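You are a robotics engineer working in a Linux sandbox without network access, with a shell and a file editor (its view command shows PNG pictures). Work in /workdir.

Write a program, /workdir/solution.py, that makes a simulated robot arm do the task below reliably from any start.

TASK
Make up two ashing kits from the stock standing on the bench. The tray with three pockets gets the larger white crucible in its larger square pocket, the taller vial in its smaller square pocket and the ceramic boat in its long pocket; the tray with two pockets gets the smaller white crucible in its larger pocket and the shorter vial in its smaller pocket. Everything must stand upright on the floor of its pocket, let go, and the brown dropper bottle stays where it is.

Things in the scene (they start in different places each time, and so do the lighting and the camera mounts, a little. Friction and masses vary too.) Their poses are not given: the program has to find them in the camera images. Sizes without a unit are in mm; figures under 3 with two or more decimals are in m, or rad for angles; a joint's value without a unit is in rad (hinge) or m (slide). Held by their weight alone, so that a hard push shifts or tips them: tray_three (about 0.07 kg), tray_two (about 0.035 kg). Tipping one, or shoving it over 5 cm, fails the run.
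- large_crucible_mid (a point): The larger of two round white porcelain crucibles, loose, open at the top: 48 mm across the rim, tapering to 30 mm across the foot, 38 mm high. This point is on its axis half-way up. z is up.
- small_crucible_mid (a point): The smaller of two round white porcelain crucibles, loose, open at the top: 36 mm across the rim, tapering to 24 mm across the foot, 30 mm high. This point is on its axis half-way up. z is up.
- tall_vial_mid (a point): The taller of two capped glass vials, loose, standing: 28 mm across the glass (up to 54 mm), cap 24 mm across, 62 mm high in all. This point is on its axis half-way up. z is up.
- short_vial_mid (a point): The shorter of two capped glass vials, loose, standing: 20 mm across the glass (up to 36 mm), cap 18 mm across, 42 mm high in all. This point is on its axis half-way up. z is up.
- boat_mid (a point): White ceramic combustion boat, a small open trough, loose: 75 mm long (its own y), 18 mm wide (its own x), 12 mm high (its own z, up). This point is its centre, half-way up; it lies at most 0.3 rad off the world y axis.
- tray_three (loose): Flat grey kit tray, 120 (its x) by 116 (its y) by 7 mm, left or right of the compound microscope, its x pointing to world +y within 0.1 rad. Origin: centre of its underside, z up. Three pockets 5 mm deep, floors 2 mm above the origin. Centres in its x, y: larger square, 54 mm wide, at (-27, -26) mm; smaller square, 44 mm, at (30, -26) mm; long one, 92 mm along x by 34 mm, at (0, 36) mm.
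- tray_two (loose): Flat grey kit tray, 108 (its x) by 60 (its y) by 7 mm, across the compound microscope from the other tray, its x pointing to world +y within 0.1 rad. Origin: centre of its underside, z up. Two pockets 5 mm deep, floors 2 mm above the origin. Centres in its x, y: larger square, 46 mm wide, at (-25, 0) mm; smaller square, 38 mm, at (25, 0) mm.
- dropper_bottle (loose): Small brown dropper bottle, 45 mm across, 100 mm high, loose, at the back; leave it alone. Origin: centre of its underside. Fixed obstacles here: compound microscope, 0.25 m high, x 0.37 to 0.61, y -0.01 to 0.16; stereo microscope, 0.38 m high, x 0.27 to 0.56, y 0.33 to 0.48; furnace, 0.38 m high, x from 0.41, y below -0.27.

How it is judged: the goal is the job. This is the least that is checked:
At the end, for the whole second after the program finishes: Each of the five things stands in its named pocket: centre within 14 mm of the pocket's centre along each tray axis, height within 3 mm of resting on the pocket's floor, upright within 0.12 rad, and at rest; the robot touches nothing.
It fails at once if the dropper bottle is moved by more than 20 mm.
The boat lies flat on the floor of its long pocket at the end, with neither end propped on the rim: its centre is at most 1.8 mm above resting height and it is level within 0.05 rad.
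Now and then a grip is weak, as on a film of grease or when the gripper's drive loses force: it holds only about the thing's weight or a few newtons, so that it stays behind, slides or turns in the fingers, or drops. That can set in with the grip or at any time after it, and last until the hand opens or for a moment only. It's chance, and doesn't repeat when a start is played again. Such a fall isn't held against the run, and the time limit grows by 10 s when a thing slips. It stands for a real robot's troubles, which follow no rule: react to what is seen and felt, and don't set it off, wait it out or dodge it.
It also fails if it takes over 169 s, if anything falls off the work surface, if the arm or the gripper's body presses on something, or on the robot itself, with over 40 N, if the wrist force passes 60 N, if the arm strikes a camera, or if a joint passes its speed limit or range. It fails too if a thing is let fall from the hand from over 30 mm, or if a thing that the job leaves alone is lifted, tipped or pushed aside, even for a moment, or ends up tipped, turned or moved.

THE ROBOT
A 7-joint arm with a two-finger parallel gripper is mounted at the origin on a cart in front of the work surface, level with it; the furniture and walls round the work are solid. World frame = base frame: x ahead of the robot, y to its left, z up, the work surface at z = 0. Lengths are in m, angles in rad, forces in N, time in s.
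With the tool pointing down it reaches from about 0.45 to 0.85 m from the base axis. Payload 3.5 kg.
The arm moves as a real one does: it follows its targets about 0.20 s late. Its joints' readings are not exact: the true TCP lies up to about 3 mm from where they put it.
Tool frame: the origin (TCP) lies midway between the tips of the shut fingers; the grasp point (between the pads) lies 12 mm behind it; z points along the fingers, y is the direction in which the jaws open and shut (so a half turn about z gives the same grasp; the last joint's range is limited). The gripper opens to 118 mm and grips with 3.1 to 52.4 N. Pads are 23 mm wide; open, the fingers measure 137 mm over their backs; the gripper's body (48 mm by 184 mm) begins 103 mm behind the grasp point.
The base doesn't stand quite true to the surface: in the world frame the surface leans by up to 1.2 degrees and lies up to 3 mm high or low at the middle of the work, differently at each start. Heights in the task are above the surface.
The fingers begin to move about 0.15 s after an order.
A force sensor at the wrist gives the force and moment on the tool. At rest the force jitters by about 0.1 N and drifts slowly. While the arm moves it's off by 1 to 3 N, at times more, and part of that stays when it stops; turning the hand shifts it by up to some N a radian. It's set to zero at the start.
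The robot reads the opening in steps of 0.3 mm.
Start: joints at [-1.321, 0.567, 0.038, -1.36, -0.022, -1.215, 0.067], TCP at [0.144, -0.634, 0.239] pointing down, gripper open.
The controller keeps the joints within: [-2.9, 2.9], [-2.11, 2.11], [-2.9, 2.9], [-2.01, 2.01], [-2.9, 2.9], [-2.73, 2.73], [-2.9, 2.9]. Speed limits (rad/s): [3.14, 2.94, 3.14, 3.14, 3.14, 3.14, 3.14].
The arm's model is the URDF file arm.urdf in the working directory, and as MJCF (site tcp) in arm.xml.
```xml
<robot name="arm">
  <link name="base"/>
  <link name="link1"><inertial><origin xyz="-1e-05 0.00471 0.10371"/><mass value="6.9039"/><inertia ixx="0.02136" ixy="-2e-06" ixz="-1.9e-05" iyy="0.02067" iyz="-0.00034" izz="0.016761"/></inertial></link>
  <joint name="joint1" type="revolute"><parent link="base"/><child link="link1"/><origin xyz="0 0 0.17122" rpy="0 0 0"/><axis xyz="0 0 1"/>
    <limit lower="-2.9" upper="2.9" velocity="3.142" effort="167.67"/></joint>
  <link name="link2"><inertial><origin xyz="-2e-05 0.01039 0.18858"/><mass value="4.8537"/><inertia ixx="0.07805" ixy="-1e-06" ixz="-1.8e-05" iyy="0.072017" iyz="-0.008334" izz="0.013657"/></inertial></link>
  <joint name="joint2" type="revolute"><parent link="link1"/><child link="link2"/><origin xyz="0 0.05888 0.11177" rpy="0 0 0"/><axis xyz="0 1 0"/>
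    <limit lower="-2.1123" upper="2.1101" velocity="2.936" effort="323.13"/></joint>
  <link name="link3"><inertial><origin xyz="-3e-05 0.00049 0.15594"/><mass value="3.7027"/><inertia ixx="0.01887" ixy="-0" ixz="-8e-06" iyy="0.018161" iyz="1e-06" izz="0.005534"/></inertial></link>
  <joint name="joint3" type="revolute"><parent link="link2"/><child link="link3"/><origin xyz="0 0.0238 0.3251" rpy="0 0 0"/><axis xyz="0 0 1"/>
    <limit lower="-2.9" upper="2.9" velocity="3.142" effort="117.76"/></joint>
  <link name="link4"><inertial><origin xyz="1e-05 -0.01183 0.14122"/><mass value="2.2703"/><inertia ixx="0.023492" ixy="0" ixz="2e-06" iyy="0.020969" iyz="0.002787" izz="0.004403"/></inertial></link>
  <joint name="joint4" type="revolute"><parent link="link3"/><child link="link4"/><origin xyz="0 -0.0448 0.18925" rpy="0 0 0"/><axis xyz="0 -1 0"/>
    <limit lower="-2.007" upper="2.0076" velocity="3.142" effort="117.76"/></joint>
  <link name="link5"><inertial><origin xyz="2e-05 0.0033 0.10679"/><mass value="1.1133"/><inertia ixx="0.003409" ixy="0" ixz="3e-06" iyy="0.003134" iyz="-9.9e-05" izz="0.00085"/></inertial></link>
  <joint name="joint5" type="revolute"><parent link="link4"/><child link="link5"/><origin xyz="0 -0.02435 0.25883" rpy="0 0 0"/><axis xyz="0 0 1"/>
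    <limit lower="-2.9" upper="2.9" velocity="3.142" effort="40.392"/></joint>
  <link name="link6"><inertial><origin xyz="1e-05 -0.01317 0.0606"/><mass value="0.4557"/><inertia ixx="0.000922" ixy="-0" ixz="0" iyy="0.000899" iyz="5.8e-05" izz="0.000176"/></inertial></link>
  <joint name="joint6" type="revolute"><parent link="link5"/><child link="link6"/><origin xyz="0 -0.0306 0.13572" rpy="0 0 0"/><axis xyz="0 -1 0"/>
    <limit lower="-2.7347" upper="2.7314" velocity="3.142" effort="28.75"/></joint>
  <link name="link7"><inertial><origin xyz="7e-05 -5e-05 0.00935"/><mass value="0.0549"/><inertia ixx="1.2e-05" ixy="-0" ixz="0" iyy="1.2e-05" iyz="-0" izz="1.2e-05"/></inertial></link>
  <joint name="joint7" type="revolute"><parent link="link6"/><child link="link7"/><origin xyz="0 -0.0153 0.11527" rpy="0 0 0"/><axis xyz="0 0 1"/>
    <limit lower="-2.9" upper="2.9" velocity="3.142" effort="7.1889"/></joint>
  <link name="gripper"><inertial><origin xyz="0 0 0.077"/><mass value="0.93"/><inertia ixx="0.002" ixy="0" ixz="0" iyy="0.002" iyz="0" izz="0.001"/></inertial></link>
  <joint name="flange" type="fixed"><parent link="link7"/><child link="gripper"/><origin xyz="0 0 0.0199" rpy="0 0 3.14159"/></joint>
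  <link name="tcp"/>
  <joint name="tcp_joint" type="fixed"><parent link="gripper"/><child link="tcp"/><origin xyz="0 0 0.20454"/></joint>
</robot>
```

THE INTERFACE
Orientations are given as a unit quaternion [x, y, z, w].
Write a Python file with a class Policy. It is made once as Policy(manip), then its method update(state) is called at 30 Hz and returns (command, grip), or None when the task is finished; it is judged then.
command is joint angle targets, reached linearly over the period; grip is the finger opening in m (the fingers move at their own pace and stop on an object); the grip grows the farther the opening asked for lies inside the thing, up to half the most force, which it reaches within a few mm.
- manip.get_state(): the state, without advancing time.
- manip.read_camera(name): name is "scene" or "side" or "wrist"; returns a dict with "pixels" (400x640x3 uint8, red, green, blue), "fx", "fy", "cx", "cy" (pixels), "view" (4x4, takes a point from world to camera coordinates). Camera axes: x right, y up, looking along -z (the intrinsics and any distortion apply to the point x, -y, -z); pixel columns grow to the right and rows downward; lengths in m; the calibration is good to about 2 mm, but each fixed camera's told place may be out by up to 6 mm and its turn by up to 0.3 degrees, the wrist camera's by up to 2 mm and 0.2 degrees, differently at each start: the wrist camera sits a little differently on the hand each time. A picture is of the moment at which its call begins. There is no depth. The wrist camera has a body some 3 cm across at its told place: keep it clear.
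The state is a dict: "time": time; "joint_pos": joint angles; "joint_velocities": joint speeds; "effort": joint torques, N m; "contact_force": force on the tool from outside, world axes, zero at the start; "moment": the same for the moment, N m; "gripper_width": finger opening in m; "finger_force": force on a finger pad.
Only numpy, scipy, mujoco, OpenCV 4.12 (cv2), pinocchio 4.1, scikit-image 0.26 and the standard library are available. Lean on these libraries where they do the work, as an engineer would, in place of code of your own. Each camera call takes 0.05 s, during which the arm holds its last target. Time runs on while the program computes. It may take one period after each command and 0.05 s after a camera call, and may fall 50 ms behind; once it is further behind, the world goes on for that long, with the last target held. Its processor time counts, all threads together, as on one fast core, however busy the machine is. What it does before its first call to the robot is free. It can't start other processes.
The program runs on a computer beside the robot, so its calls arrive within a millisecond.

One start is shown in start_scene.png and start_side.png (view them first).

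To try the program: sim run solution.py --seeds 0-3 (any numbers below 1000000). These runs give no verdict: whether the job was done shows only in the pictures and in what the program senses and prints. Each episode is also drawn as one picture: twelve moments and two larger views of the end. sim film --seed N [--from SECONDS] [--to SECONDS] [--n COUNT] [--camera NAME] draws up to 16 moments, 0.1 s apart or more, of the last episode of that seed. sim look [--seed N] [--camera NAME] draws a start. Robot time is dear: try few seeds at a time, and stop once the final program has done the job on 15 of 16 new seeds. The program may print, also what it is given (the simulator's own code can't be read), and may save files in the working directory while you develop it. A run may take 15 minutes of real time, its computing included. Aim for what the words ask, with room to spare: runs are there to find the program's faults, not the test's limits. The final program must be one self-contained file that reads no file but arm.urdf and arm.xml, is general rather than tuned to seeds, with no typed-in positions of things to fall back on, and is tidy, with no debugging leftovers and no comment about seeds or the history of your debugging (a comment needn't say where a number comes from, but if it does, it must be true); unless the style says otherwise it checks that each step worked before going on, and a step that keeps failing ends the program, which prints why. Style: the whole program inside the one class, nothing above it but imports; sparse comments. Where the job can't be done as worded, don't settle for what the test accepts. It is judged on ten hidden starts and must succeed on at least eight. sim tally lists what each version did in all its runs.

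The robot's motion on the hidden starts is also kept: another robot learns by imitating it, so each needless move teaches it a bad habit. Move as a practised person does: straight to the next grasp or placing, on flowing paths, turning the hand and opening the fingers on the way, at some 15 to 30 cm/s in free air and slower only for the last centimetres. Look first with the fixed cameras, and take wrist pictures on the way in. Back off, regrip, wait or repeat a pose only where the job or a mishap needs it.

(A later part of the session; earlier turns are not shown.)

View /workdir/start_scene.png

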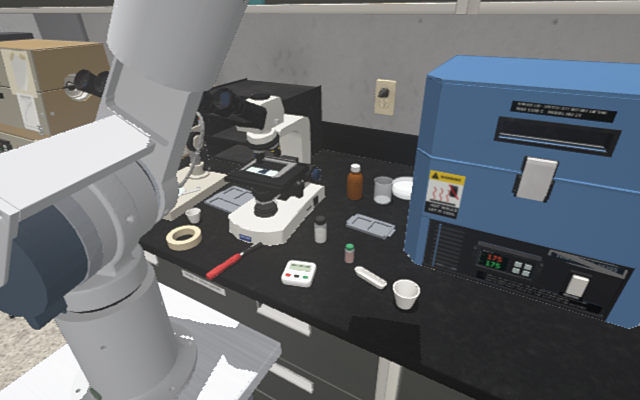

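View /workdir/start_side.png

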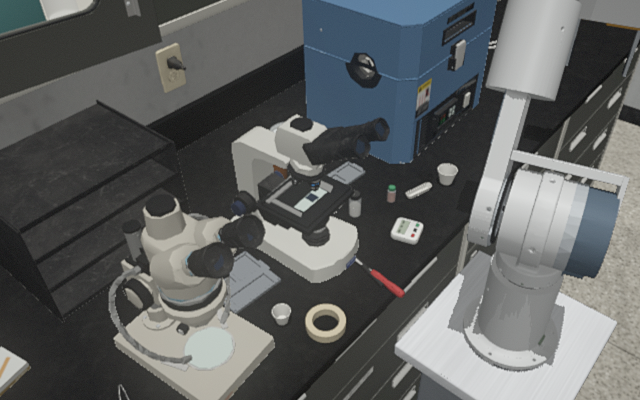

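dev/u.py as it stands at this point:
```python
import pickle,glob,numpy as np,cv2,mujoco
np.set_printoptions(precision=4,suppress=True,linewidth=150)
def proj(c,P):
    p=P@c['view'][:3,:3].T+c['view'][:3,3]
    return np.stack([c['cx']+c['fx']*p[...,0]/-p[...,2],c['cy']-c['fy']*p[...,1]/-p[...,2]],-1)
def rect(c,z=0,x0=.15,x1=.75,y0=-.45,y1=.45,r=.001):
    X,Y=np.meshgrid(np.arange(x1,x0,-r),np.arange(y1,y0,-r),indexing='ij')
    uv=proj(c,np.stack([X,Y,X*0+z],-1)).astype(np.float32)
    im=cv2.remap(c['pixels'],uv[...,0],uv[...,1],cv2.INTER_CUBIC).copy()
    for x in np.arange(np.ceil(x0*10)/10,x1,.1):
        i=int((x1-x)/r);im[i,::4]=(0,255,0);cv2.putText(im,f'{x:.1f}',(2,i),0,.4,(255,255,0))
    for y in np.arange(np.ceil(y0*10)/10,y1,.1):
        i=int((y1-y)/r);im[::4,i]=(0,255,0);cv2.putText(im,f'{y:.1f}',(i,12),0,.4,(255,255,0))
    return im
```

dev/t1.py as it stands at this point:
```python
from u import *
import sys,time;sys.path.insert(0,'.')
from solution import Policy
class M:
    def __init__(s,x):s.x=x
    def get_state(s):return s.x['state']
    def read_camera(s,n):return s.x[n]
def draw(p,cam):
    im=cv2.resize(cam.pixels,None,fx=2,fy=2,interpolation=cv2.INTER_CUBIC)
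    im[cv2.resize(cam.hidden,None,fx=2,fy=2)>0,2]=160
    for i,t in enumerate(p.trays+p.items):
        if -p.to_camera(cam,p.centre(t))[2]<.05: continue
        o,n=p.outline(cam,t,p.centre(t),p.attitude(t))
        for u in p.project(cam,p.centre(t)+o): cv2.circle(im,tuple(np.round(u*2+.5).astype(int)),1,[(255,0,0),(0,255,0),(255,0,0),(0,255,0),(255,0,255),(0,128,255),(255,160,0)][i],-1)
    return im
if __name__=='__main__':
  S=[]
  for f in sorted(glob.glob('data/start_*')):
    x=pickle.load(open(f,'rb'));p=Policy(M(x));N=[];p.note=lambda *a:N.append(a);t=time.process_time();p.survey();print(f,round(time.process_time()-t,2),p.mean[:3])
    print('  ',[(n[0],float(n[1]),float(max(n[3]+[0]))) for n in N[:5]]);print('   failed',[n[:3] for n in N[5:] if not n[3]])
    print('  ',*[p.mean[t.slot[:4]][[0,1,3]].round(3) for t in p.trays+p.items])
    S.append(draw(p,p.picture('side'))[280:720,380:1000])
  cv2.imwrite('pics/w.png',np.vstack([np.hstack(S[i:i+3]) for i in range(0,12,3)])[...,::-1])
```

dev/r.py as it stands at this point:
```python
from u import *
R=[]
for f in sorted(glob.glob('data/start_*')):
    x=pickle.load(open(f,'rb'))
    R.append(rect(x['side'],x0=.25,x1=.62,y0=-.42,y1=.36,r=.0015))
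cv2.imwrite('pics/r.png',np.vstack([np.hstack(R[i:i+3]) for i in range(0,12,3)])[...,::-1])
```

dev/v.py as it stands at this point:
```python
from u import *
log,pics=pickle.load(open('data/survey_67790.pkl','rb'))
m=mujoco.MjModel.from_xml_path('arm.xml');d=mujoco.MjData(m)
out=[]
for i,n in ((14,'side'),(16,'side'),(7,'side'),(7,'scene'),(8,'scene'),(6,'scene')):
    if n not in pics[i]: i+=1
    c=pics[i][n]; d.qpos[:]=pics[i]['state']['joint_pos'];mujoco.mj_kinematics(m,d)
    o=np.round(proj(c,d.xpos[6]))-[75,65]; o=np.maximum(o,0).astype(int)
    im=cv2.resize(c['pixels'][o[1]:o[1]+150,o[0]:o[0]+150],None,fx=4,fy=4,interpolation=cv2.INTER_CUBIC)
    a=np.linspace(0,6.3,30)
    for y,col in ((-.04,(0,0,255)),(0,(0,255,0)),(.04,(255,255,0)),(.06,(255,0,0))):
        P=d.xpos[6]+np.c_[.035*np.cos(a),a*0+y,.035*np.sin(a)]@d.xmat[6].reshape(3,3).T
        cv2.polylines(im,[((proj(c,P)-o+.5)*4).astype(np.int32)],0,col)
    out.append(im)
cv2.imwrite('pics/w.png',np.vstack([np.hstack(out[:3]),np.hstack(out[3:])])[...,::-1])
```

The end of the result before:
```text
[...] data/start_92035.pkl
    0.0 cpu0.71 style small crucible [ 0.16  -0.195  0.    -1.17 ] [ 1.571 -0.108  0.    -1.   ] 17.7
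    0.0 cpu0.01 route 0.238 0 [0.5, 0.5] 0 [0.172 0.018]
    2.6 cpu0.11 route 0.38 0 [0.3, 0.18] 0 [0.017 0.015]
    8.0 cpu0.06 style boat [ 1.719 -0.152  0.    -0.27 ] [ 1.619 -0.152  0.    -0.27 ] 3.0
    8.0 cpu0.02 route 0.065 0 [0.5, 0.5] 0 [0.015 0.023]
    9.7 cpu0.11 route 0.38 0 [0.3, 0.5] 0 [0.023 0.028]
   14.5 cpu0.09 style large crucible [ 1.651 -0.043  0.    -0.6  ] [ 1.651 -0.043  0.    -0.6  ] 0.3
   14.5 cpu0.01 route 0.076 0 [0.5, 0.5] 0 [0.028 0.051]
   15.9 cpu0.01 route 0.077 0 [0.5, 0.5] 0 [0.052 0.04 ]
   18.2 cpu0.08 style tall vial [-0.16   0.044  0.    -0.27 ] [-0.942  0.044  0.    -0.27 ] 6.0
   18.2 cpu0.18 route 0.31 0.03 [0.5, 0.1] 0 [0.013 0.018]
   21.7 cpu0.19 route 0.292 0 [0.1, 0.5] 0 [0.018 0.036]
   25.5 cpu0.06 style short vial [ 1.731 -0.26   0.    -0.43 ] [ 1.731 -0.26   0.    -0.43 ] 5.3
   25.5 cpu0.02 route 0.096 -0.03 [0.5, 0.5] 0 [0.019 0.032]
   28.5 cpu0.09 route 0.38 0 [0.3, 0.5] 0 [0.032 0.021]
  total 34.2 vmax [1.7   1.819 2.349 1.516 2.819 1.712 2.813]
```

```bash
cd /workdir; cat > dev/tail.py <<'E'


import pickle, time
np.set_printoptions(precision=4, suppress=True, linewidth=170)
Base = Policy
class Tap:
    def __init__(s, m): s.m = m; s.pics = []; s.key = None
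    def get_state(s): return s.m.get_state()
    def read_camera(s, n):
        st = s.m.get_state(); c = s.m.read_camera(n)
        if s.key is None: s.key = int(abs(c['view'][0, 3]) * 1e7) % 100000
        s.pics.append((n, st, c, s.p.mean.copy(), s.p.held and (s.p.held.name, s.p.held.offset.copy(), s.p.held.in_hand.copy()))); return c
class Policy(Base):
    def __init__(s, m):
        s.tap = Tap(m); s.tap.p = s; s.log = []; s.notes = []; super().__init__(s.tap)
    def note(s, *a):
        s.notes.append(f"{s.tap.get_state()['time']:6.2f} " + ' '.join(map(str, a)))
    def update(s, st):
        r = None
        try:
            r = super().update(st)
        finally:
            if r is not None: s.log.append((st, r[0].copy(), r[1], s.held and s.held.name))
            if r is None or len(s.log) % 300 == 0:
                if r is None:
                    for n in ('scene', 'side', 'wrist'): s.tap.read_camera(n)
                    pickle.dump((s.log, s.tap.pics), open(f'/workdir/data/run_{s.tap.key}.pkl', 'wb')); print('key', s.tap.key)
                open(f'/workdir/data/run_{s.tap.key}.txt', 'w').write('\n'.join(s.notes) + '\n')
        return r
E
cat > dev/go.sh <<'E'
cd /workdir; cat solution.py dev/tail.py > dev/logged.py; sim run dev/logged.py --seeds $1
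E
bash dev/go.sh 0-1; cat data/run_67790.txt | sed 's/True/1/g;s/False/0/g;s/np.//g' | cut -c1-220
```

```text
seed 0: stopped at 20.67 s: the arm or the gripper's body pressed on something with over 40 N (arm wrist1 on wall_cab_2_c3) (20.67 s, 0.56 s of it while the program computed)
  peaks (forces smoothed over 0.04 s; joint_speed as a share of its limit): {'wrist_N': 32.57, 'joint_speed': 0.54}
seed 1: ran (41.7 s, 0.42 s of it while the program computed)
  peaks (forces smoothed over 0.04 s; joint_speed as a share of its limit): {'wrist_N': 36.72, 'joint_speed': 0.55}
  printed:
    key 68459
seed 0 drawn, picture: /workdir/pics/film_19_0.png
seed 1 drawn, picture: /workdir/pics/film_19_1.png
2 run
  0.38 small crucible 2.14 [ 0.403 -0.171  0.   ] [float64(1.04), float64(1.05), float64(0.66), float64(0.81)]
  0.38 short vial 2.11 [ 0.343 -0.312  0.   ] [float64(0.5), float64(0.8), float64(0.73)]
  0.38 large crucible 2.1 [ 0.361 -0.237  0.   ] [float64(0.87), float64(0.8)]
  0.38 boat 2.05 [0.355 0.261 0.   ] [float64(0.52)]
  0.38 tall vial 1.76 [ 0.421 -0.072  0.   ] []
  0.38 tray_two 0 0.79 1
  0.38 tray_two 1 0.57 1
  0.38 tray_three 0 0.9 1
  0.38 tray_three 1 0.63 1
  0.38 small crucible 0 1.0 1
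  0.38 small crucible 1 1.0 1
  0.38 short vial 1 1.0 1
  0.38 short vial 0 1.0 1
  0.38 large crucible 1 1.0 1
  0.38 large crucible 0 0.98 1
  0.43 boat 1 0.98 1
  0.43 boat 0 0.97 1
  0.43 tall vial 1 0.86 1
  0.43 tall vial 0 0.78 1
  0.43 style short vial [ 0.4742 -0.347   0.     -0.6   ] [ 1.805 -0.347  0.    -0.6  ] 6.9
  0.43 route 0.238 0 [0.5, 0.5] 0 [0.1691 0.0322]
  1.20 look [('tray_three', 0), ('tray_two', 0), ('large crucible', 0), ('small crucible', 0), ('tall vial', 0), ('short vial', 0), ('boat', 0)]
  1.58 look [('tray_three', 1), ('tray_two', 0), ('large crucible', 1), ('small crucible', 1), ('tall vial', 1), ('short vial', 1), ('boat', 0)]
  2.00 look [('tray_three', 1), ('tray_two', 0), ('large crucible', 1), ('small crucible', 1), ('tall vial', 1), ('short vial', 1), ('boat', 0)]
  2.38 look [('tray_three', 1), ('tray_two', 0), ('large crucible', 1), ('small crucible', 1), ('tall vial', 1), ('short vial', 1), ('boat', 0)]
  2.80 look [('tray_three', 0), ('tray_two', 0), ('large crucible', 1), ('small crucible', 1), ('tall vial', 1), ('short vial', 1), ('boat', 0)]
  3.67 gripped short vial [-0.0023 -0.     -0.0067] 0.019282 26.20322640897939
  3.72 route 0.38 0 [0.3, 0.3] 0 [0.0355 0.0202]
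  4.40 look [('tray_three', 0), ('tray_two', 0), ('large crucible', 1), ('small crucible', 1), ('tall vial', 1), ('boat', 0)]
  5.08 look [('tray_three', 1), ('tray_two', 0), ('large crucible', 1), ('small crucible', 1), ('tall vial', 1), ('boat', 1)]
  5.73 look [('tray_three', 1), ('tray_two', 0), ('large crucible', 0), ('small crucible', 0), ('tall vial', 1), ('boat', 0)]
  6.38 look [('tray_three', 0), ('tray_two', 1), ('large crucible', 0), ('small crucible', 0), ('tall vial', 0), ('boat', 1)]
  7.03 look [('tray_three', 0), ('tray_two', 1), ('large crucible', 0), ('small crucible', 0), ('tall vial', 0), ('boat', 1)]
  7.68 look [('tray_three', 0), ('tray_two', 0), ('large crucible', 0), ('small crucible', 0), ('tall vial', 0), ('boat', 1)]
  8.33 look [('tray_three', 0), ('tray_two', 0), ('large crucible', 0), ('small crucible', 0), ('tall vial', 0), ('boat', 0)]
  9.00 placed short vial 1 [ 0.     -0.     -0.0039] 0.019282 26.19524785564863
  9.13 style boat [ 1.8862 -0.195   0.     -0.6   ] [ 1.4762 -0.195   0.      0.4   ] 5.2
  9.13 route 0.092 0 [0.5, 0.18] 0 [0.022  0.0191]
  9.85 look [('tray_three', 0), ('tray_two', 0), ('large crucible', 0), ('small crucible', 0), ('tall vial', 0), ('short vial', 0), ('boat', 0)]
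 10.23 look [('tray_three', 0), ('tray_two', 0), ('large crucible', 0), ('small crucible', 0), ('tall vial', 0), ('short vial', 0), ('boat', 0)]
 11.20 gripped boat [-0.001  -0.      0.0001] 0.017416 20.38837320771222
 11.25 route 0.38 0 [0.3, 0.3] 0 [0.0189 0.0227]
```

View /workdir/pics/film_19_0.png

View /workdir/pics/film_19_1.png

```bash
cd /workdir; cat > dev/n.sh <<'E'
sed "s/True/1/g;s/False/0/g;s/np\.//g;s/[()',]//g;s/tray_three/T3/;s/tray_two/T2/;s/large crucible/LC/;s/small crucible/SC/;s/tall vial/TV/;s/short vial/SV/" data/run_$1.txt | tail -n +20| cut -c1-200
E
bash dev/n.sh 68459; cat > dev/v.py <<'E'
from u import *
F=sorted(glob.glob('data/start_*'));X=[pickle.load(open(f,'rb')) for f in F]
def top(c):return (c['view'][1,2])
a=sorted(X,key=lambda x:-x['scene']['view'][1,2])[0];b=sorted(X,key=lambda x:-x['side']['view'][1,2])[0]
cv2.imwrite('pics/w.png',cv2.resize(np.vstack([a['scene']['pixels'][:130],b['side']['pixels'][:130]]),None,fx=3,fy=3,interpolation=cv2.INTER_CUBIC)[...,::-1])
pickle.dump((a,b),open('data/ab.pkl','wb'))
E
python3 dev/v.py; sim film --seed 0 --from 19.5 --to 20.7 --n 4 --camera side
```

View /workdir/pics/w.png

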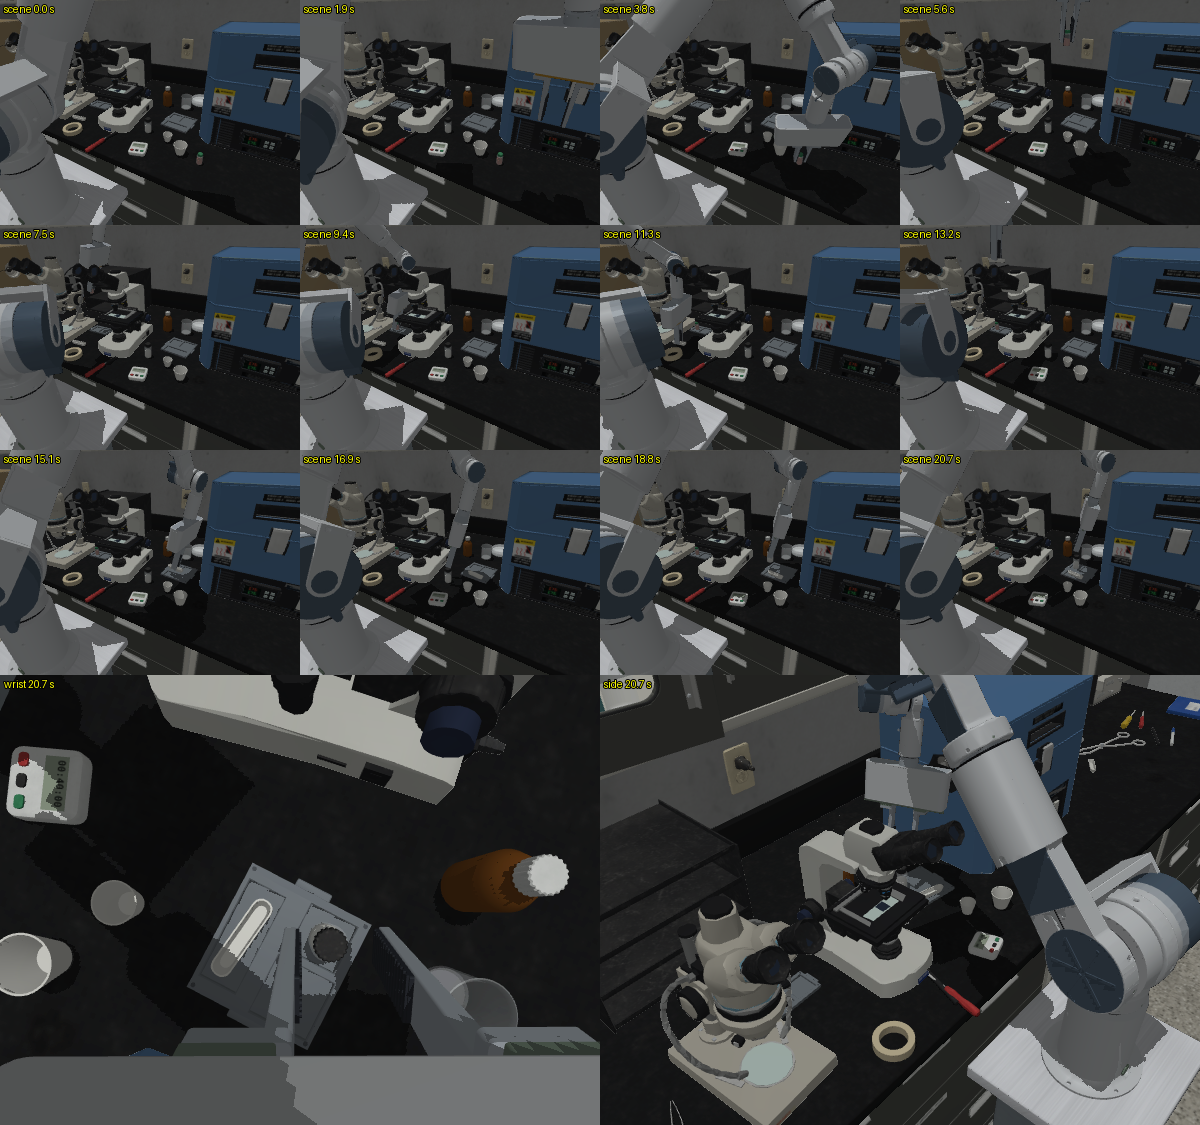

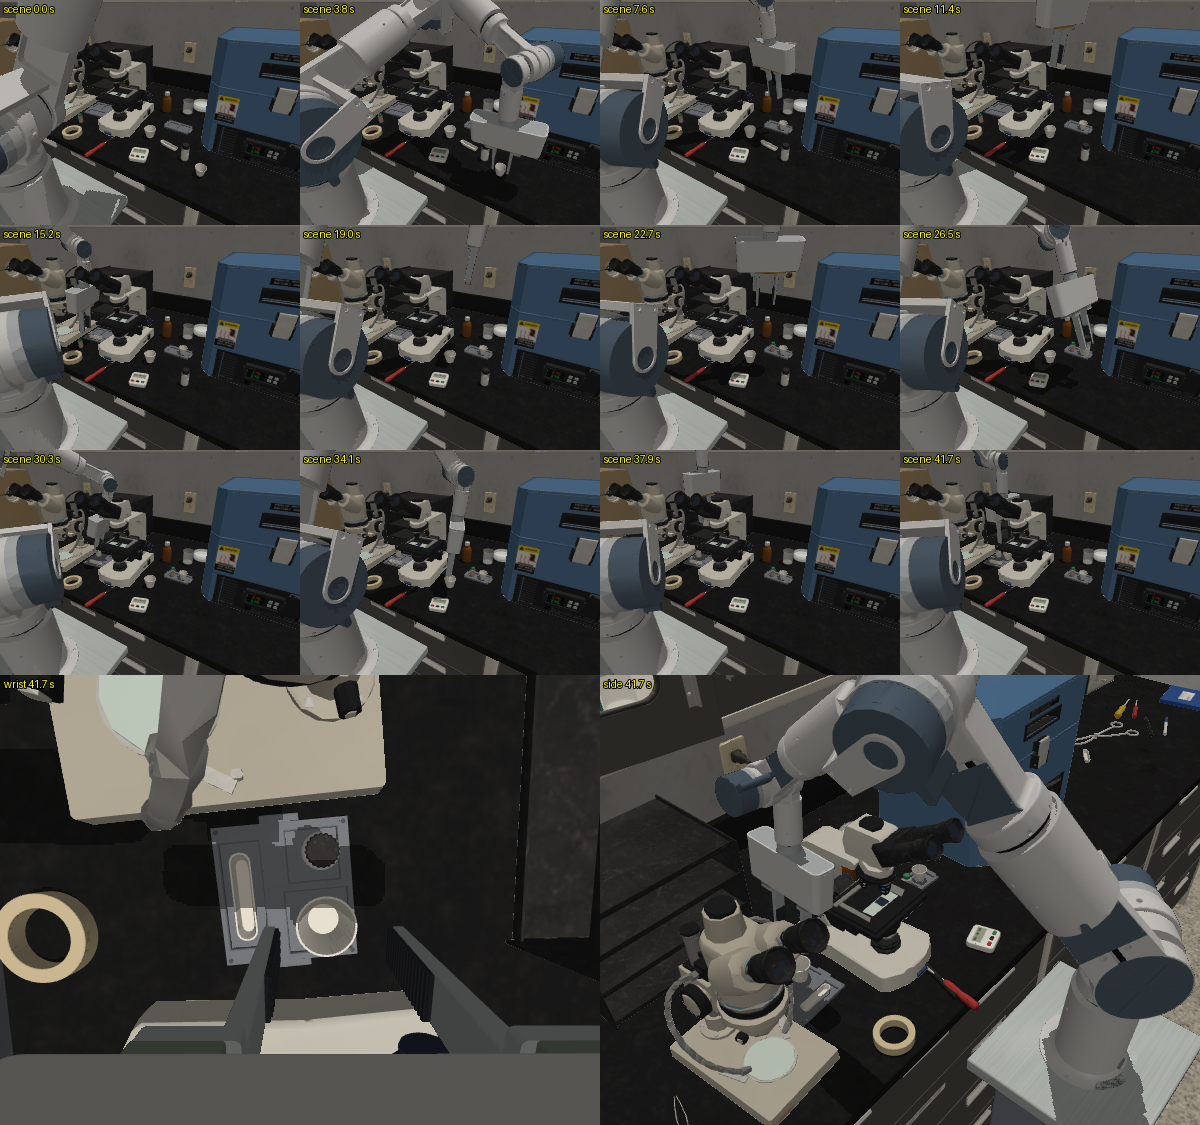

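```text
  0.32 style SC [ 0.08  -0.217  0.    -1.   ] [-0.7825 -0.217   0.     -1.    ] 4.4
  0.32 route 0.238 0 [0.5 0.5] 0 [0.174  0.0288]
  1.00 look [T3 0 T2 0 LC 0 SC 0 TV 0 SV 0 boat 0]
  1.42 look [T3 0 T2 1 LC 1 SC 1 TV 1 SV 0 boat 1]
  1.83 look [T3 0 T2 1 LC 1 SC 1 TV 1 SV 0 boat 1]
  2.22 look [T3 0 T2 1 LC 1 SC 1 TV 1 SV 0 boat 1]
  3.38 gripped SC [-0.0037 -0.      0.0007] 0.033899000000000006 26.289229223657458
  3.43 route 0.164 -0.06 [0.5 0.5] 0 [0.0321 0.0308]
  4.15 look [T3 0 T2 0 LC 1 TV 1 SV 0 boat 1]
  4.53 look [T3 0 T2 0 LC 1 TV 1 SV 0 boat 1]
  4.95 look [T3 0 T2 0 LC 1 TV 0 SV 0 boat 0]
  5.33 look [T3 0 T2 0 LC 0 TV 1 SV 0 boat 0]
  5.75 look [T3 0 T2 0 LC 0 TV 0 SV 0 boat 0]
  6.13 look [T3 0 T2 0 LC 0 TV 0 SV 0 boat 0]
  6.40 placed SC 0 [-0.0001 -0.0001 -0.0007] 0.033588 26.20010792321409
  6.53 style boat [ 1.3687 -0.173   0.     -0.6   ] [ 1.6602 -0.173   0.     -0.6   ] 4.7
  6.53 route 0.161 0.06 [0.3 0.5] 0 [0.0217 0.0221]
  7.25 look [T3 0 T2 0 LC 0 SC 0 TV 0 SV 0 boat 0]
  7.63 look [T3 0 T2 1 LC 0 SC 0 TV 0 SV 0 boat 0]
  8.05 look [T3 0 T2 1 LC 1 SC 1 TV 0 SV 0 boat 0]
  8.43 look [T3 0 T2 1 LC 1 SC 1 TV 0 SV 0 boat 0]
  8.85 look [T3 0 T2 0 LC 1 SC 1 TV 0 SV 0 boat 1]
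  9.92 gripped boat [-0.0017 -0.     -0.0009] 0.017105000000000002 26.20549497751199
  9.92 route 0.38 0 [0.5 0.3] 0 [0.0217 0.022 ]
 10.60 look [T3 0 T2 1 LC 1 SC 1 TV 0 SV 0]
 11.18 look [T3 0 T2 1 LC 1 SC 1 TV 0 SV 0]
 11.77 look [T3 0 T2 0 LC 0 SC 0 TV 0 SV 0]
 12.35 look [T3 1 T2 0 LC 0 SC 0 TV 0 SV 1]
 12.93 look [T3 1 T2 0 LC 0 SC 0 TV 0 SV 1]
 13.48 look [T3 1 T2 0 LC 0 SC 0 TV 0 SV 1]
 14.07 look [T3 1 T2 0 LC 0 SC 0 TV 0 SV 1]
 14.27 placed boat 0 [ 0.0004 -0.0001  0.0007] 0.017105000000000002 26.23589422116254
 14.40 style SV [ 1.885 -0.195  0.    -0.77 ] [ 1.885 -0.195  0.    -0.77 ] 1.3
 14.40 route 0.083 0 [0.5 0.5] 0 [0.0235 0.024 ]
 15.08 look [T3 0 T2 0 LC 0 SC 0 TV 0 SV 1 boat 1]
 16.15 gripped SV [-0.0014 -0.     -0.0072] 0.018971000000000002 26.20086055687807
 16.15 route 0.38 0 [0.3 0.3] 0 [0.0254 0.0357]
 16.83 look [T3 0 T2 0 LC 0 SC 0 TV 0 boat 1]
 17.42 look [T3 0 T2 0 LC 0 SC 0 TV 0 boat 0]
 18.00 look [T3 0 T2 0 LC 0 SC 0 TV 0 boat 1]
 18.62 look [T3 0 T2 0 LC 1 SC 0 TV 0 boat 1]
 19.20 look [T3 0 T2 0 LC 1 SC 0 TV 1 boat 0]
 19.78 look [T3 0 T2 1 LC 1 SC 0 TV 1 boat 0]
 20.37 look [T3 0 T2 1 LC 1 SC 0 TV 0 boat 0]
 20.77 placed SV 0 [ 0.0001 -0.     -0.0027] 0.018971000000000002 26.219412633231514
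 20.90 style TV [-1.805 -0.369  0.    -1.   ] [ 1.7308 -0.347   0.     -1.    ] 19.2
 20.98 route 0.255 0.06 [0.5 0.5] 0 [0.0331 0.0097]
 21.66 look [T3 0 T2 0 LC 1 SC 0 TV 0 SV 0 boat 0]
 22.18 look [T3 0 T2 1 LC 1 SC 1 TV 0 SV 0 boat 0]
 22.69 look [T3 0 T2 1 LC 1 SC 1 TV 0 SV 0 boat 0]
 23.21 look [T3 0 T2 1 LC 1 SC 1 TV 0 SV 0 boat 0]
 23.73 look [T3 0 T2 1 LC 1 SC 0 TV 1 SV 0 boat 0]
 24.24 look [T3 0 T2 1 LC 0 SC 0 TV 1 SV 0 boat 0]
 24.76 look [T3 0 T2 0 LC 0 SC 0 TV 1 SV 0 boat 0]
 25.59 gripped TV [-0.0037  0.     -0.0031] 0.027057 26.198042639063033
 25.59 route 0.32 0.1 [0.5 0.3] 0 [0.0101 0.0236]
 26.27 look [T3 0 T2 0 LC 0 SC 0 SV 0 boat 0]
 26.96 look [T3 0 T2 1 LC 0 SC 0 SV 0 boat 0]
 27.61 look [T3 0 T2 1 LC 0 SC 1 SV 0 boat 0]
 28.26 look [T3 0 T2 1 LC 0 SC 1 SV 0 boat 1]
 28.91 look [T3 0 T2 0 LC 0 SC 0 SV 0 boat 1]
 29.56 look [T3 0 T2 0 LC 0 SC 0 SV 0 boat 1]
 30.21 look [T3 0 T2 0 LC 0 SC 0 SV 0 boat 1]
 30.57 placed TV 0 [0.0002 0.     0.0001] 0.027057 26.2059204764509
 30.71 style LC [ 2.045 -0.151  0.    -0.43 ] [ 1.5708 -0.108   0.     -0.43  ] 8.7
 30.71 route 0.38 0 [0.5 0.3] 0 [0.024  0.0145]
 31.43 look [T3 0 T2 0 LC 0 SC 0 TV 0 SV 0 boat 1]
 31.88 look [T3 0 T2 0 LC 0 SC 0 TV 0 SV 0 boat 0]
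 32.33 look [T3 0 T2 0 LC 0 SC 0 TV 0 SV 0 boat 1]
 32.81 look [T3 0 T2 0 LC 0 SC 0 TV 0 SV 0 boat 1]
 33.29 look [T3 0 T2 1 LC 1 SC 0 TV 0 SV 0 boat 0]
 33.74 look [T3 0 T2 0 LC 1 SC 0 TV 0 SV 0 boat 0]
 34.94 gripped LC [-0.0028 -0.      0.0034] 0.045717 23.8305900346586
 35.02 route 0.35 0.1 [0.3 0.3] 0 [0.0144 0.0214]
 35.70 look [T3 0 T2 0 SC 0 TV 0 SV 0 boat 0]
 36.25 look [T3 0 T2 0 SC 0 TV 0 SV 0 boat 0]
 36.80 look [T3 0 T2 0 SC 0 TV 0 SV 0 boat 1]
 37.32 look [T3 0 T2 0 SC 0 TV 0 SV 0 boat 1]
 37.87 look [T3 0 T2 0 SC 0 TV 0 SV 0 boat 1]
 38.42 look [T3 0 T2 0 SC 0 TV 0 SV 0 boat 1]
 38.93 look [T3 0 T2 0 SC 0 TV 0 SV 0 boat 0]
 39.10 placed LC 0 [ 0.0003 -0.0002 -0.0003] 0.045406 26.20003904492478
 40.25 look [LC 1 SC 0 TV 0 SV 0 boat 1]
picture: /workdir/pics/part_0_0.png
```

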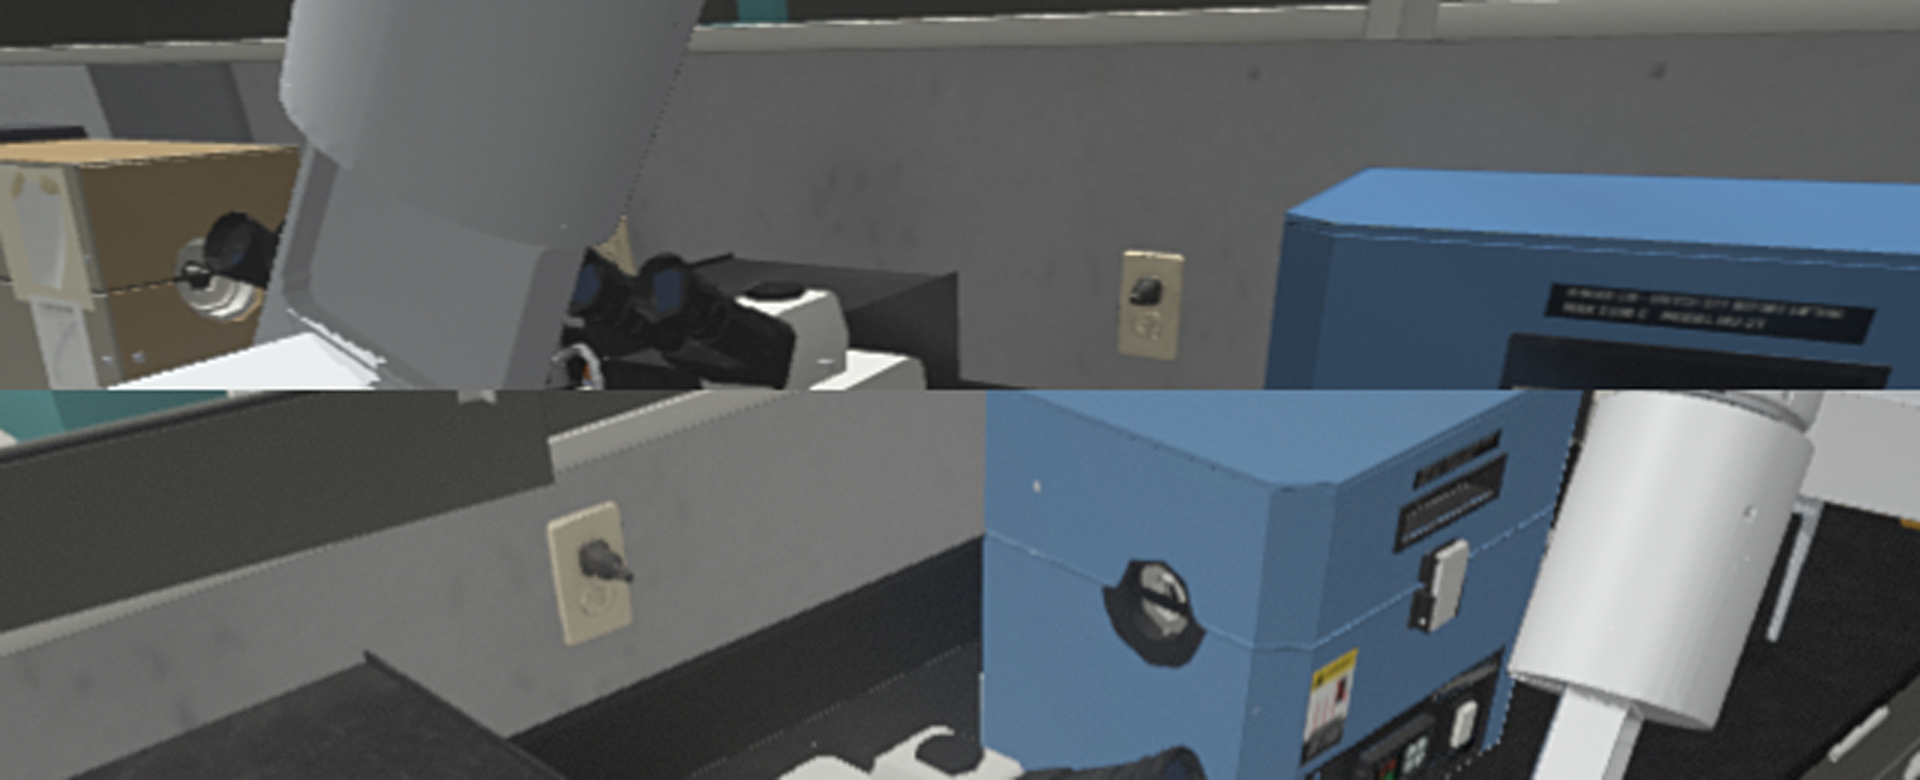

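```bash
cd /workdir; cat > dev/v.py <<'E'
from t1 import *
a,b=pickle.load(open('data/ab.pkl','rb'))
def plane(c,p,q):
    T=np.linalg.inv(c['view']);r=lambda u:T[:3,:3]@[(u[0]/3-c['cx'])/c['fx'],-(u[1]/3-c['cy'])/c['fy'],-1]
    n=np.cross(r(p),r(q));n/=np.linalg.norm(n);return n,n@T[:3,3]
A=plane(a['scene'],(700,52),(1900,29))
for p,q in (((555,82),(780,2)),((555,48),(690,2)),((0,265),(555,92)),((0,243),(300,160))):
    B=plane(b['side'],p,q)
    for y in(-.15,.25):print(p,y,np.linalg.solve([A[0],B[0],[0,1,0]],[A[1],B[1],y]))
log,pics=pickle.load(open('data/run_68459.pkl','rb'))
p=Policy(None);o,ax=p.forward(np.array([l[0]['joint_pos'] for l in log]))
P=o[:,5,None]+p.hub[:,:3]@ax[:,5].transpose(0,2,1)
X=np.where(P[...,2]>.48,P[...,0],0).max(1)+.007;i=X.argmax();print('max hub x above .48',X[i],log[i][0]['time'],P[i].mean(0))
for t0 in (3.0,6.0,13.9,20.4,30.2,38.7):
  print()
  for i,l in enumerate(log):
    if t0<l[0]['time']<t0+.9: print(round(l[0]['time'],2),(o[i,-1,2]*1e3).round(1),(p.forward(l[1][None])[0][0,-1,2]*1e3).round(1),l[0]['contact_force'].round(1),round(l[0]['gripper_width']*1e3,1),round(l[2]*1e3,1),round(l[0]['finger_force'],1))
E
python3 dev/v.py
```

View /workdir/pics/part_0_0.png

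```text
(555, 82) -0.15 [ 0.6816 -0.15    0.4718]
(555, 82) 0.25 [0.6479 0.25   0.478 ]
(555, 48) -0.15 [ 0.7225 -0.15    0.4725]
(555, 48) 0.25 [0.6886 0.25   0.4786]
(0, 265) -0.15 [ 0.6414 -0.15    0.4712]
(0, 265) 0.25 [0.6395 0.25   0.4778]
(0, 243) -0.15 [ 0.6222 -0.15    0.4709]
(0, 243) 0.25 [0.6449 0.25   0.4779]
max hub x above .48 0.6610814120572404 19.5667 [ 0.5916 -0.1462  0.4814]

3.02 21.5 19.4 [0.  1.4 0.2] 51.9 52.0 0.0
3.05 21.2 19.4 [0.1 1.2 0.2] 51.9 52.0 0.0
3.08 21.0 19.4 [0.  1.5 0.2] 51.9 31.0 0.0
3.12 20.9 19.4 [0.3 1.5 0.5] 51.9 31.0 0.0
3.15 20.7 19.4 [0.2 1.7 0.5] 51.9 31.0 0.0
3.18 20.6 19.4 [0.1 1.6 0.3] 51.9 31.0 0.0
3.22 20.4 19.4 [0.3 1.6 0.3] 51.9 31.0 0.0
3.25 20.3 19.4 [0.4 1.8 0.1] 51.0 31.0 0.0
3.28 20.2 19.4 [0.3 1.7 0.2] 47.0 31.0 0.0
3.32 20.1 19.4 [0.  1.6 0.3] 41.1 31.0 0.0
3.35 19.9 19.4 [-0.2  1.3  0.3] 36.1 31.0 0.0
3.38 19.9 19.4 [0.3 1.4 2.9] 33.9 31.0 26.3
3.47 19.9 19.5 [0.6 1.7 3.4] 33.6 31.0 26.2
3.5 19.9 19.8 [0.6 1.8 3.9] 33.6 31.0 26.2
3.53 19.9 20.6 [0.6 1.8 4.3] 33.6 31.0 26.2
3.57 19.9 22.3 [0.7 1.8 4.4] 33.6 31.0 26.2
3.6 19.9 25.1 [0.8 1.8 4.4] 33.6 31.0 26.2
3.63 19.9 29.1 [0.8 1.8 4.4] 33.6 31.0 26.2
3.67 19.9 34.1 [0.2 1.4 1.3] 33.6 31.0 26.2
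3.7 20.4 40.1 [ 1.   1.3 -0.9] 33.6 31.0 26.2
3.73 21.1 47.1 [ 0.5  1.6 -1.2] 33.6 31.0 26.2
3.77 22.3 55.1 [ 0.1  2.  -1.5] 33.6 31.0 26.2
3.8 24.4 63.8 [ 0.8  1.4 -1.1] 33.6 31.0 26.2
3.83 27.4 73.0 [ 0.   1.5 -1.8] 33.6 31.0 26.2
3.87 31.3 82.4 [-0.3  1.3 -2.1] 33.6 31.0 26.2

6.02 26.1 19.3 [ 0.1  1.3 -0.3] 33.6 31.0 26.2
6.05 24.8 18.5 [0.8 0.2 0.4] 33.6 31.0 26.2
6.08 23.8 17.8 [1.1 0.5 0.3] 33.6 31.0 26.2
6.17 21.7 17.4 [ 0.3  0.7 -0.2] 33.6 31.0 26.2
6.2 21.0 17.0 [-0.3  1.2 -0. ] 33.6 31.0 26.2
6.23 20.4 16.6 [-0.2  1.4 -0. ] 33.6 31.0 26.2
6.27 19.8 16.2 [-0.1  1.   0.2] 33.6 31.0 26.2
6.3 19.3 15.8 [ 0.   1.  -0.4] 33.6 31.0 26.2
6.33 18.8 15.4 [-0.3  1.  -0.5] 33.6 31.0 26.2
6.37 18.3 15.0 [-0.3  0.9 -0.5] 33.6 31.0 26.2
6.4 18.0 18.0 [-1.2  3.1 12. ] 33.6 50.0 26.2
6.43 17.9 18.0 [-2.9  3.9 21.1] 33.6 50.0 26.2
6.47 17.8 18.0 [-3.8  3.8 24.8] 33.6 50.0 26.2
6.5 17.8 18.0 [-3.8  3.3 23.6] 33.6 50.0 26.2
6.53 17.8 18.0 [-3.9  3.5 23.8] 33.6 50.0 26.2
6.57 17.5 18.1 [0.7 2.2 0. ] 34.5 50.0 0.0
6.6 17.5 18.4 [1.3 1.2 0.7] 38.9 50.0 0.0
6.63 17.3 19.3 [ 0.4  1.  -0.8] 44.2 50.0 0.0
6.67 17.4 21.0 [0.4 0.5 0.9] 47.0 50.0 0.0
6.7 17.4 23.8 [0.3 0.7 0.5] 48.5 50.0 0.0
6.73 17.4 27.7 [0.1 0.3 0.3] 49.1 50.0 0.0
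6.77 17.4 32.7 [0.5 0.8 0.5] 49.8 50.0 0.0
6.8 17.4 38.7 [ 0.6  1.3 -0.8] 49.8 50.0 0.0
6.83 18.0 45.7 [ 0.3  1.4 -1.7] 49.8 50.0 0.0
6.87 19.5 53.7 [ 1.2  1.7 -0.9] 50.1 50.0 0.0

13.92 19.3 10.8 [-1.3  1.7 -0.2] 17.1 13.0 26.2
13.95 17.7 10.3 [-1.5  2.1 -0.5] 17.1 13.0 26.2
13.98 16.4 9.6 [-1.   2.1  0.3] 17.1 13.0 26.2
14.02 15.2 8.5 [-0.7  1.3 -0.4] 17.1 13.0 26.2
14.1 12.9 8.1 [-1.   1.9  0.2] 17.1 13.0 26.2
14.13 12.2 7.6 [-0.9  1.7  0. ] 17.1 13.0 26.2
14.17 11.6 7.2 [-0.6  1.8  1. ] 17.1 13.0 26.2
14.2 10.9 6.8 [-0.5  1.8  0.6] 17.1 13.0 26.2
14.23 10.3 6.3 [-0.9  1.7  0.7] 17.1 13.0 26.2
14.27 9.8 9.8 [-2.7  0.6 17.6] 17.1 32.0 26.2
14.3 9.7 9.8 [-4.8 -0.9 35.2] 17.1 32.0 26.4
14.33 9.7 9.8 [-5.6 -2.3 37.4] 17.1 32.0 26.4
14.37 9.7 9.8 [-5.6 -2.3 37.3] 17.1 32.0 26.4
14.4 9.7 9.8 [-5.6 -2.3 37.3] 17.1 32.0 26.4
14.43 9.4 9.9 [-0.2  1.2  5.2] 18.0 32.0 3.1
14.47 9.5 10.3 [-0.3  3.4  9.4] 22.1 32.0 4.2
14.5 9.5 11.1 [ 2.5  2.5 16.4] 26.7 32.0 8.4
14.53 9.5 12.8 [ 3.   2.5 17.4] 29.2 32.0 8.8
14.57 9.5 15.6 [ 2.9  2.5 17.3] 30.5 32.0 8.7
14.6 9.5 19.5 [ 3.2  2.5 17.2] 31.1 32.0 8.6
14.63 9.5 24.5 [ 3.2  2.4 17.3] 31.4 32.0 8.6
14.67 9.6 30.5 [ 2.4  2.6 12.7] 31.7 32.0 6.4
14.7 10.0 37.5 [-0.5  2.7  1.3] 31.7 32.0 1.0
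14.73 11.0 45.2 [-1.3  1.8 -0.3] 32.0 32.0 0.0
14.77 13.0 53.3 [-0.2  2.  -1.6] 32.0 32.0 0.0

20.43 20.4 16.5 [-0.6  2.  -0.8] 19.0 15.0 26.2
20.47 19.8 16.1 [-0.7  1.4 -0.6] 19.0 15.0 26.2
20.5 19.2 15.7 [-0.8  1.6 -0.2] 19.0 15.0 26.2
20.53 18.7 15.3 [-0.7  1.7  0.4] 19.0 15.0 26.2
20.57 18.2 14.9 [-0.9  1.2  0.2] 19.0 15.0 26.2
20.6 17.7 14.5 [-1.2  1.   0.1] 19.0 15.0 26.2
20.63 17.2 14.1 [-1.1  0.9  0.2] 19.0 15.0 26.2
20.67 16.7 13.8 [-1.1  1.1  0.5] 19.0 15.0 26.2
20.7 16.3 13.6 [-0.7  1.2  0.7] 19.0 15.0 26.2
20.73 15.8 13.4 [-1.1  1.2  0.6] 19.0 15.0 26.2
20.77 15.6 15.6 [-1.4  1.6 13.8] 19.0 34.0 26.2
20.8 15.5 15.6 [-1.6  1.6 20.9] 19.0 34.0 26.2
20.83 15.5 15.6 [-2.1  1.4 21.5] 19.0 34.0 26.2
20.87 15.5 15.6 [-2.   1.6 21.6] 19.0 34.0 26.2
20.9 15.5 15.6 [-2.   1.5 21.5] 19.0 34.0 26.2
21.01 15.2 15.7 [-0.9  1.6 -0. ] 29.9 34.0 0.0
21.04 15.2 16.1 [-1.   1.1  0.9] 32.0 34.0 0.0
21.07 15.2 16.9 [-1.   1.2  0.7] 33.0 34.0 0.0
21.11 15.2 18.6 [-1.1  1.   0.4] 33.6 34.0 0.0
21.14 15.2 21.4 [-0.9  1.2  0.5] 33.9 34.0 0.0
21.18 15.2 25.3 [-0.9  1.1  0.3] 33.9 34.0 0.0
21.21 15.2 30.3 [-1.   1.2  0.4] 33.9 34.0 0.0
21.24 15.2 36.4 [-1.   1.   0.4] 33.9 34.0 0.0
21.27 15.4 43.4 [-0.6  2.1 -0.8] 33.9 34.0 0.0

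30.24 40.1 33.0 [-0.7  2.1  0.2] 27.1 23.0 26.2
30.27 38.8 32.6 [-0.7  1.7 -0.1] 27.1 23.0 26.2
30.31 37.8 32.1 [-0.8  1.7 -0.1] 27.1 23.0 26.2
30.34 36.8 31.7 [-0.6  1.4 -0.1] 27.1 23.0 26.2
30.38 36.0 31.3 [-0.5  1.8  0.4] 27.1 23.0 26.2
30.41 35.3 30.9 [-0.3  2.1 -0. ] 27.1 23.0 26.2
30.44 34.6 30.5 [-0.   1.9  0.4] 27.1 23.0 26.2
30.48 34.0 30.1 [-0.2  1.9  0.4] 27.1 23.0 26.2
30.51 33.4 29.7 [-0.5  1.8  0.1] 27.1 23.0 26.2
30.54 32.8 29.3 [-0.7  1.7  0. ] 27.1 23.0 26.2
30.57 32.5 32.5 [-0.6  0.2 10.2] 27.1 42.0 26.2
30.61 32.3 32.5 [-1.2 -0.4 20.2] 27.1 42.0 26.2
30.64 32.2 32.5 [-1.7 -0.4 23. ] 27.1 42.0 26.2
30.68 32.3 32.5 [-1.9 -0.3 21.9] 27.1 42.0 26.2
30.71 32.3 32.5 [-2.1 -0.2 22. ] 27.1 42.0 26.2
30.74 32.1 32.6 [0.7 0.9 1.8] 28.0 42.0 0.1
30.77 31.9 32.9 [-1.7  2.5  0.6] 32.0 42.0 0.0
30.81 31.8 33.7 [-1.5  1.  -0.1] 37.0 42.0 0.0
30.84 31.9 35.5 [-0.7  1.6  1.2] 39.5 42.0 0.0
30.88 31.9 38.2 [-1.1  1.6  0.2] 40.7 42.0 0.0
30.91 31.9 42.2 [-0.7  1.4  0.5] 41.4 42.0 0.0
30.94 31.9 47.2 [-0.7  1.6  0.2] 41.7 42.0 0.0
30.98 31.9 53.2 [-0.2  1.6 -0.1] 42.0 42.0 0.0
31.01 32.2 60.2 [-0.8  1.5 -0.9] 42.0 42.0 0.0
31.04 33.3 68.2 [-1.1  1.4 -0.9] 42.0 42.0 0.0
31.07 35.5 77.0 [-0.1  1.4 -1.1] 42.0 42.0 0.0

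38.72 34.8 26.9 [-1.2  1.9 -0.1] 45.4 43.0 26.2
38.75 33.4 26.5 [-0.7  1.8 -0.2] 45.4 43.0 26.2
38.78 32.1 26.0 [-0.8  1.7 -0.1] 45.4 43.0 26.2
38.82 31.0 25.6 [-0.4  1.6  0.1] 45.4 43.0 26.2
38.85 30.1 24.9 [-0.5  1.3 -0.8] 45.4 43.0 26.2
38.88 29.3 24.2 [-1.   1.8 -1.1] 45.4 43.0 26.2
38.97 27.6 23.8 [-0.9  1.8 -0.4] 45.4 43.0 26.2
39.0 27.0 23.4 [-1.2  1.9 -0.5] 45.4 43.0 26.2
39.03 26.5 23.0 [-1.2  2.3 -0.3] 45.4 43.0 26.2
39.07 26.0 22.6 [-1.   2.  -0.6] 45.4 43.0 26.2
39.1 25.6 25.6 [-1.3  0.5  9.7] 45.4 62.0 26.2
39.13 25.4 25.6 [-2.3 -1.4 18. ] 45.4 62.0 26.2
39.17 25.3 25.6 [-2.7 -1.6 21.4] 45.4 62.0 26.2
39.2 25.3 25.6 [-3.1 -1.3 20.6] 45.4 62.0 26.2
39.23 25.3 25.6 [-2.9 -1.2 20.3] 45.4 62.0 26.2
39.27 25.2 25.7 [-1.4  2.4  1.4] 46.0 62.0 0.0
39.3 25.2 26.0 [-0.8  2.5  1.1] 50.4 62.0 0.0
39.33 25.1 26.9 [-1.6  2.4 -0.6] 55.7 62.0 0.0
39.37 25.1 28.6 [-0.5  1.8  0.8] 58.8 62.0 0.0
39.4 25.1 31.4 [-1.2  2.4  0.2] 60.3 62.0 0.0
39.43 25.1 35.3 [-0.8  1.6  0.2] 61.3 62.0 0.0
39.47 25.1 40.3 [-1.   2.4  0.4] 61.6 62.0 0.0
39.5 25.1 46.2 [-1.   1.8  0.3] 61.9 62.0 0.0
39.53 25.3 52.9 [-1.3  2.4 -0.3] 61.9 62.0 0.0
39.57 26.5 60.0 [-0.6  1.7 -0.9] 61.9 62.0 0.0
```

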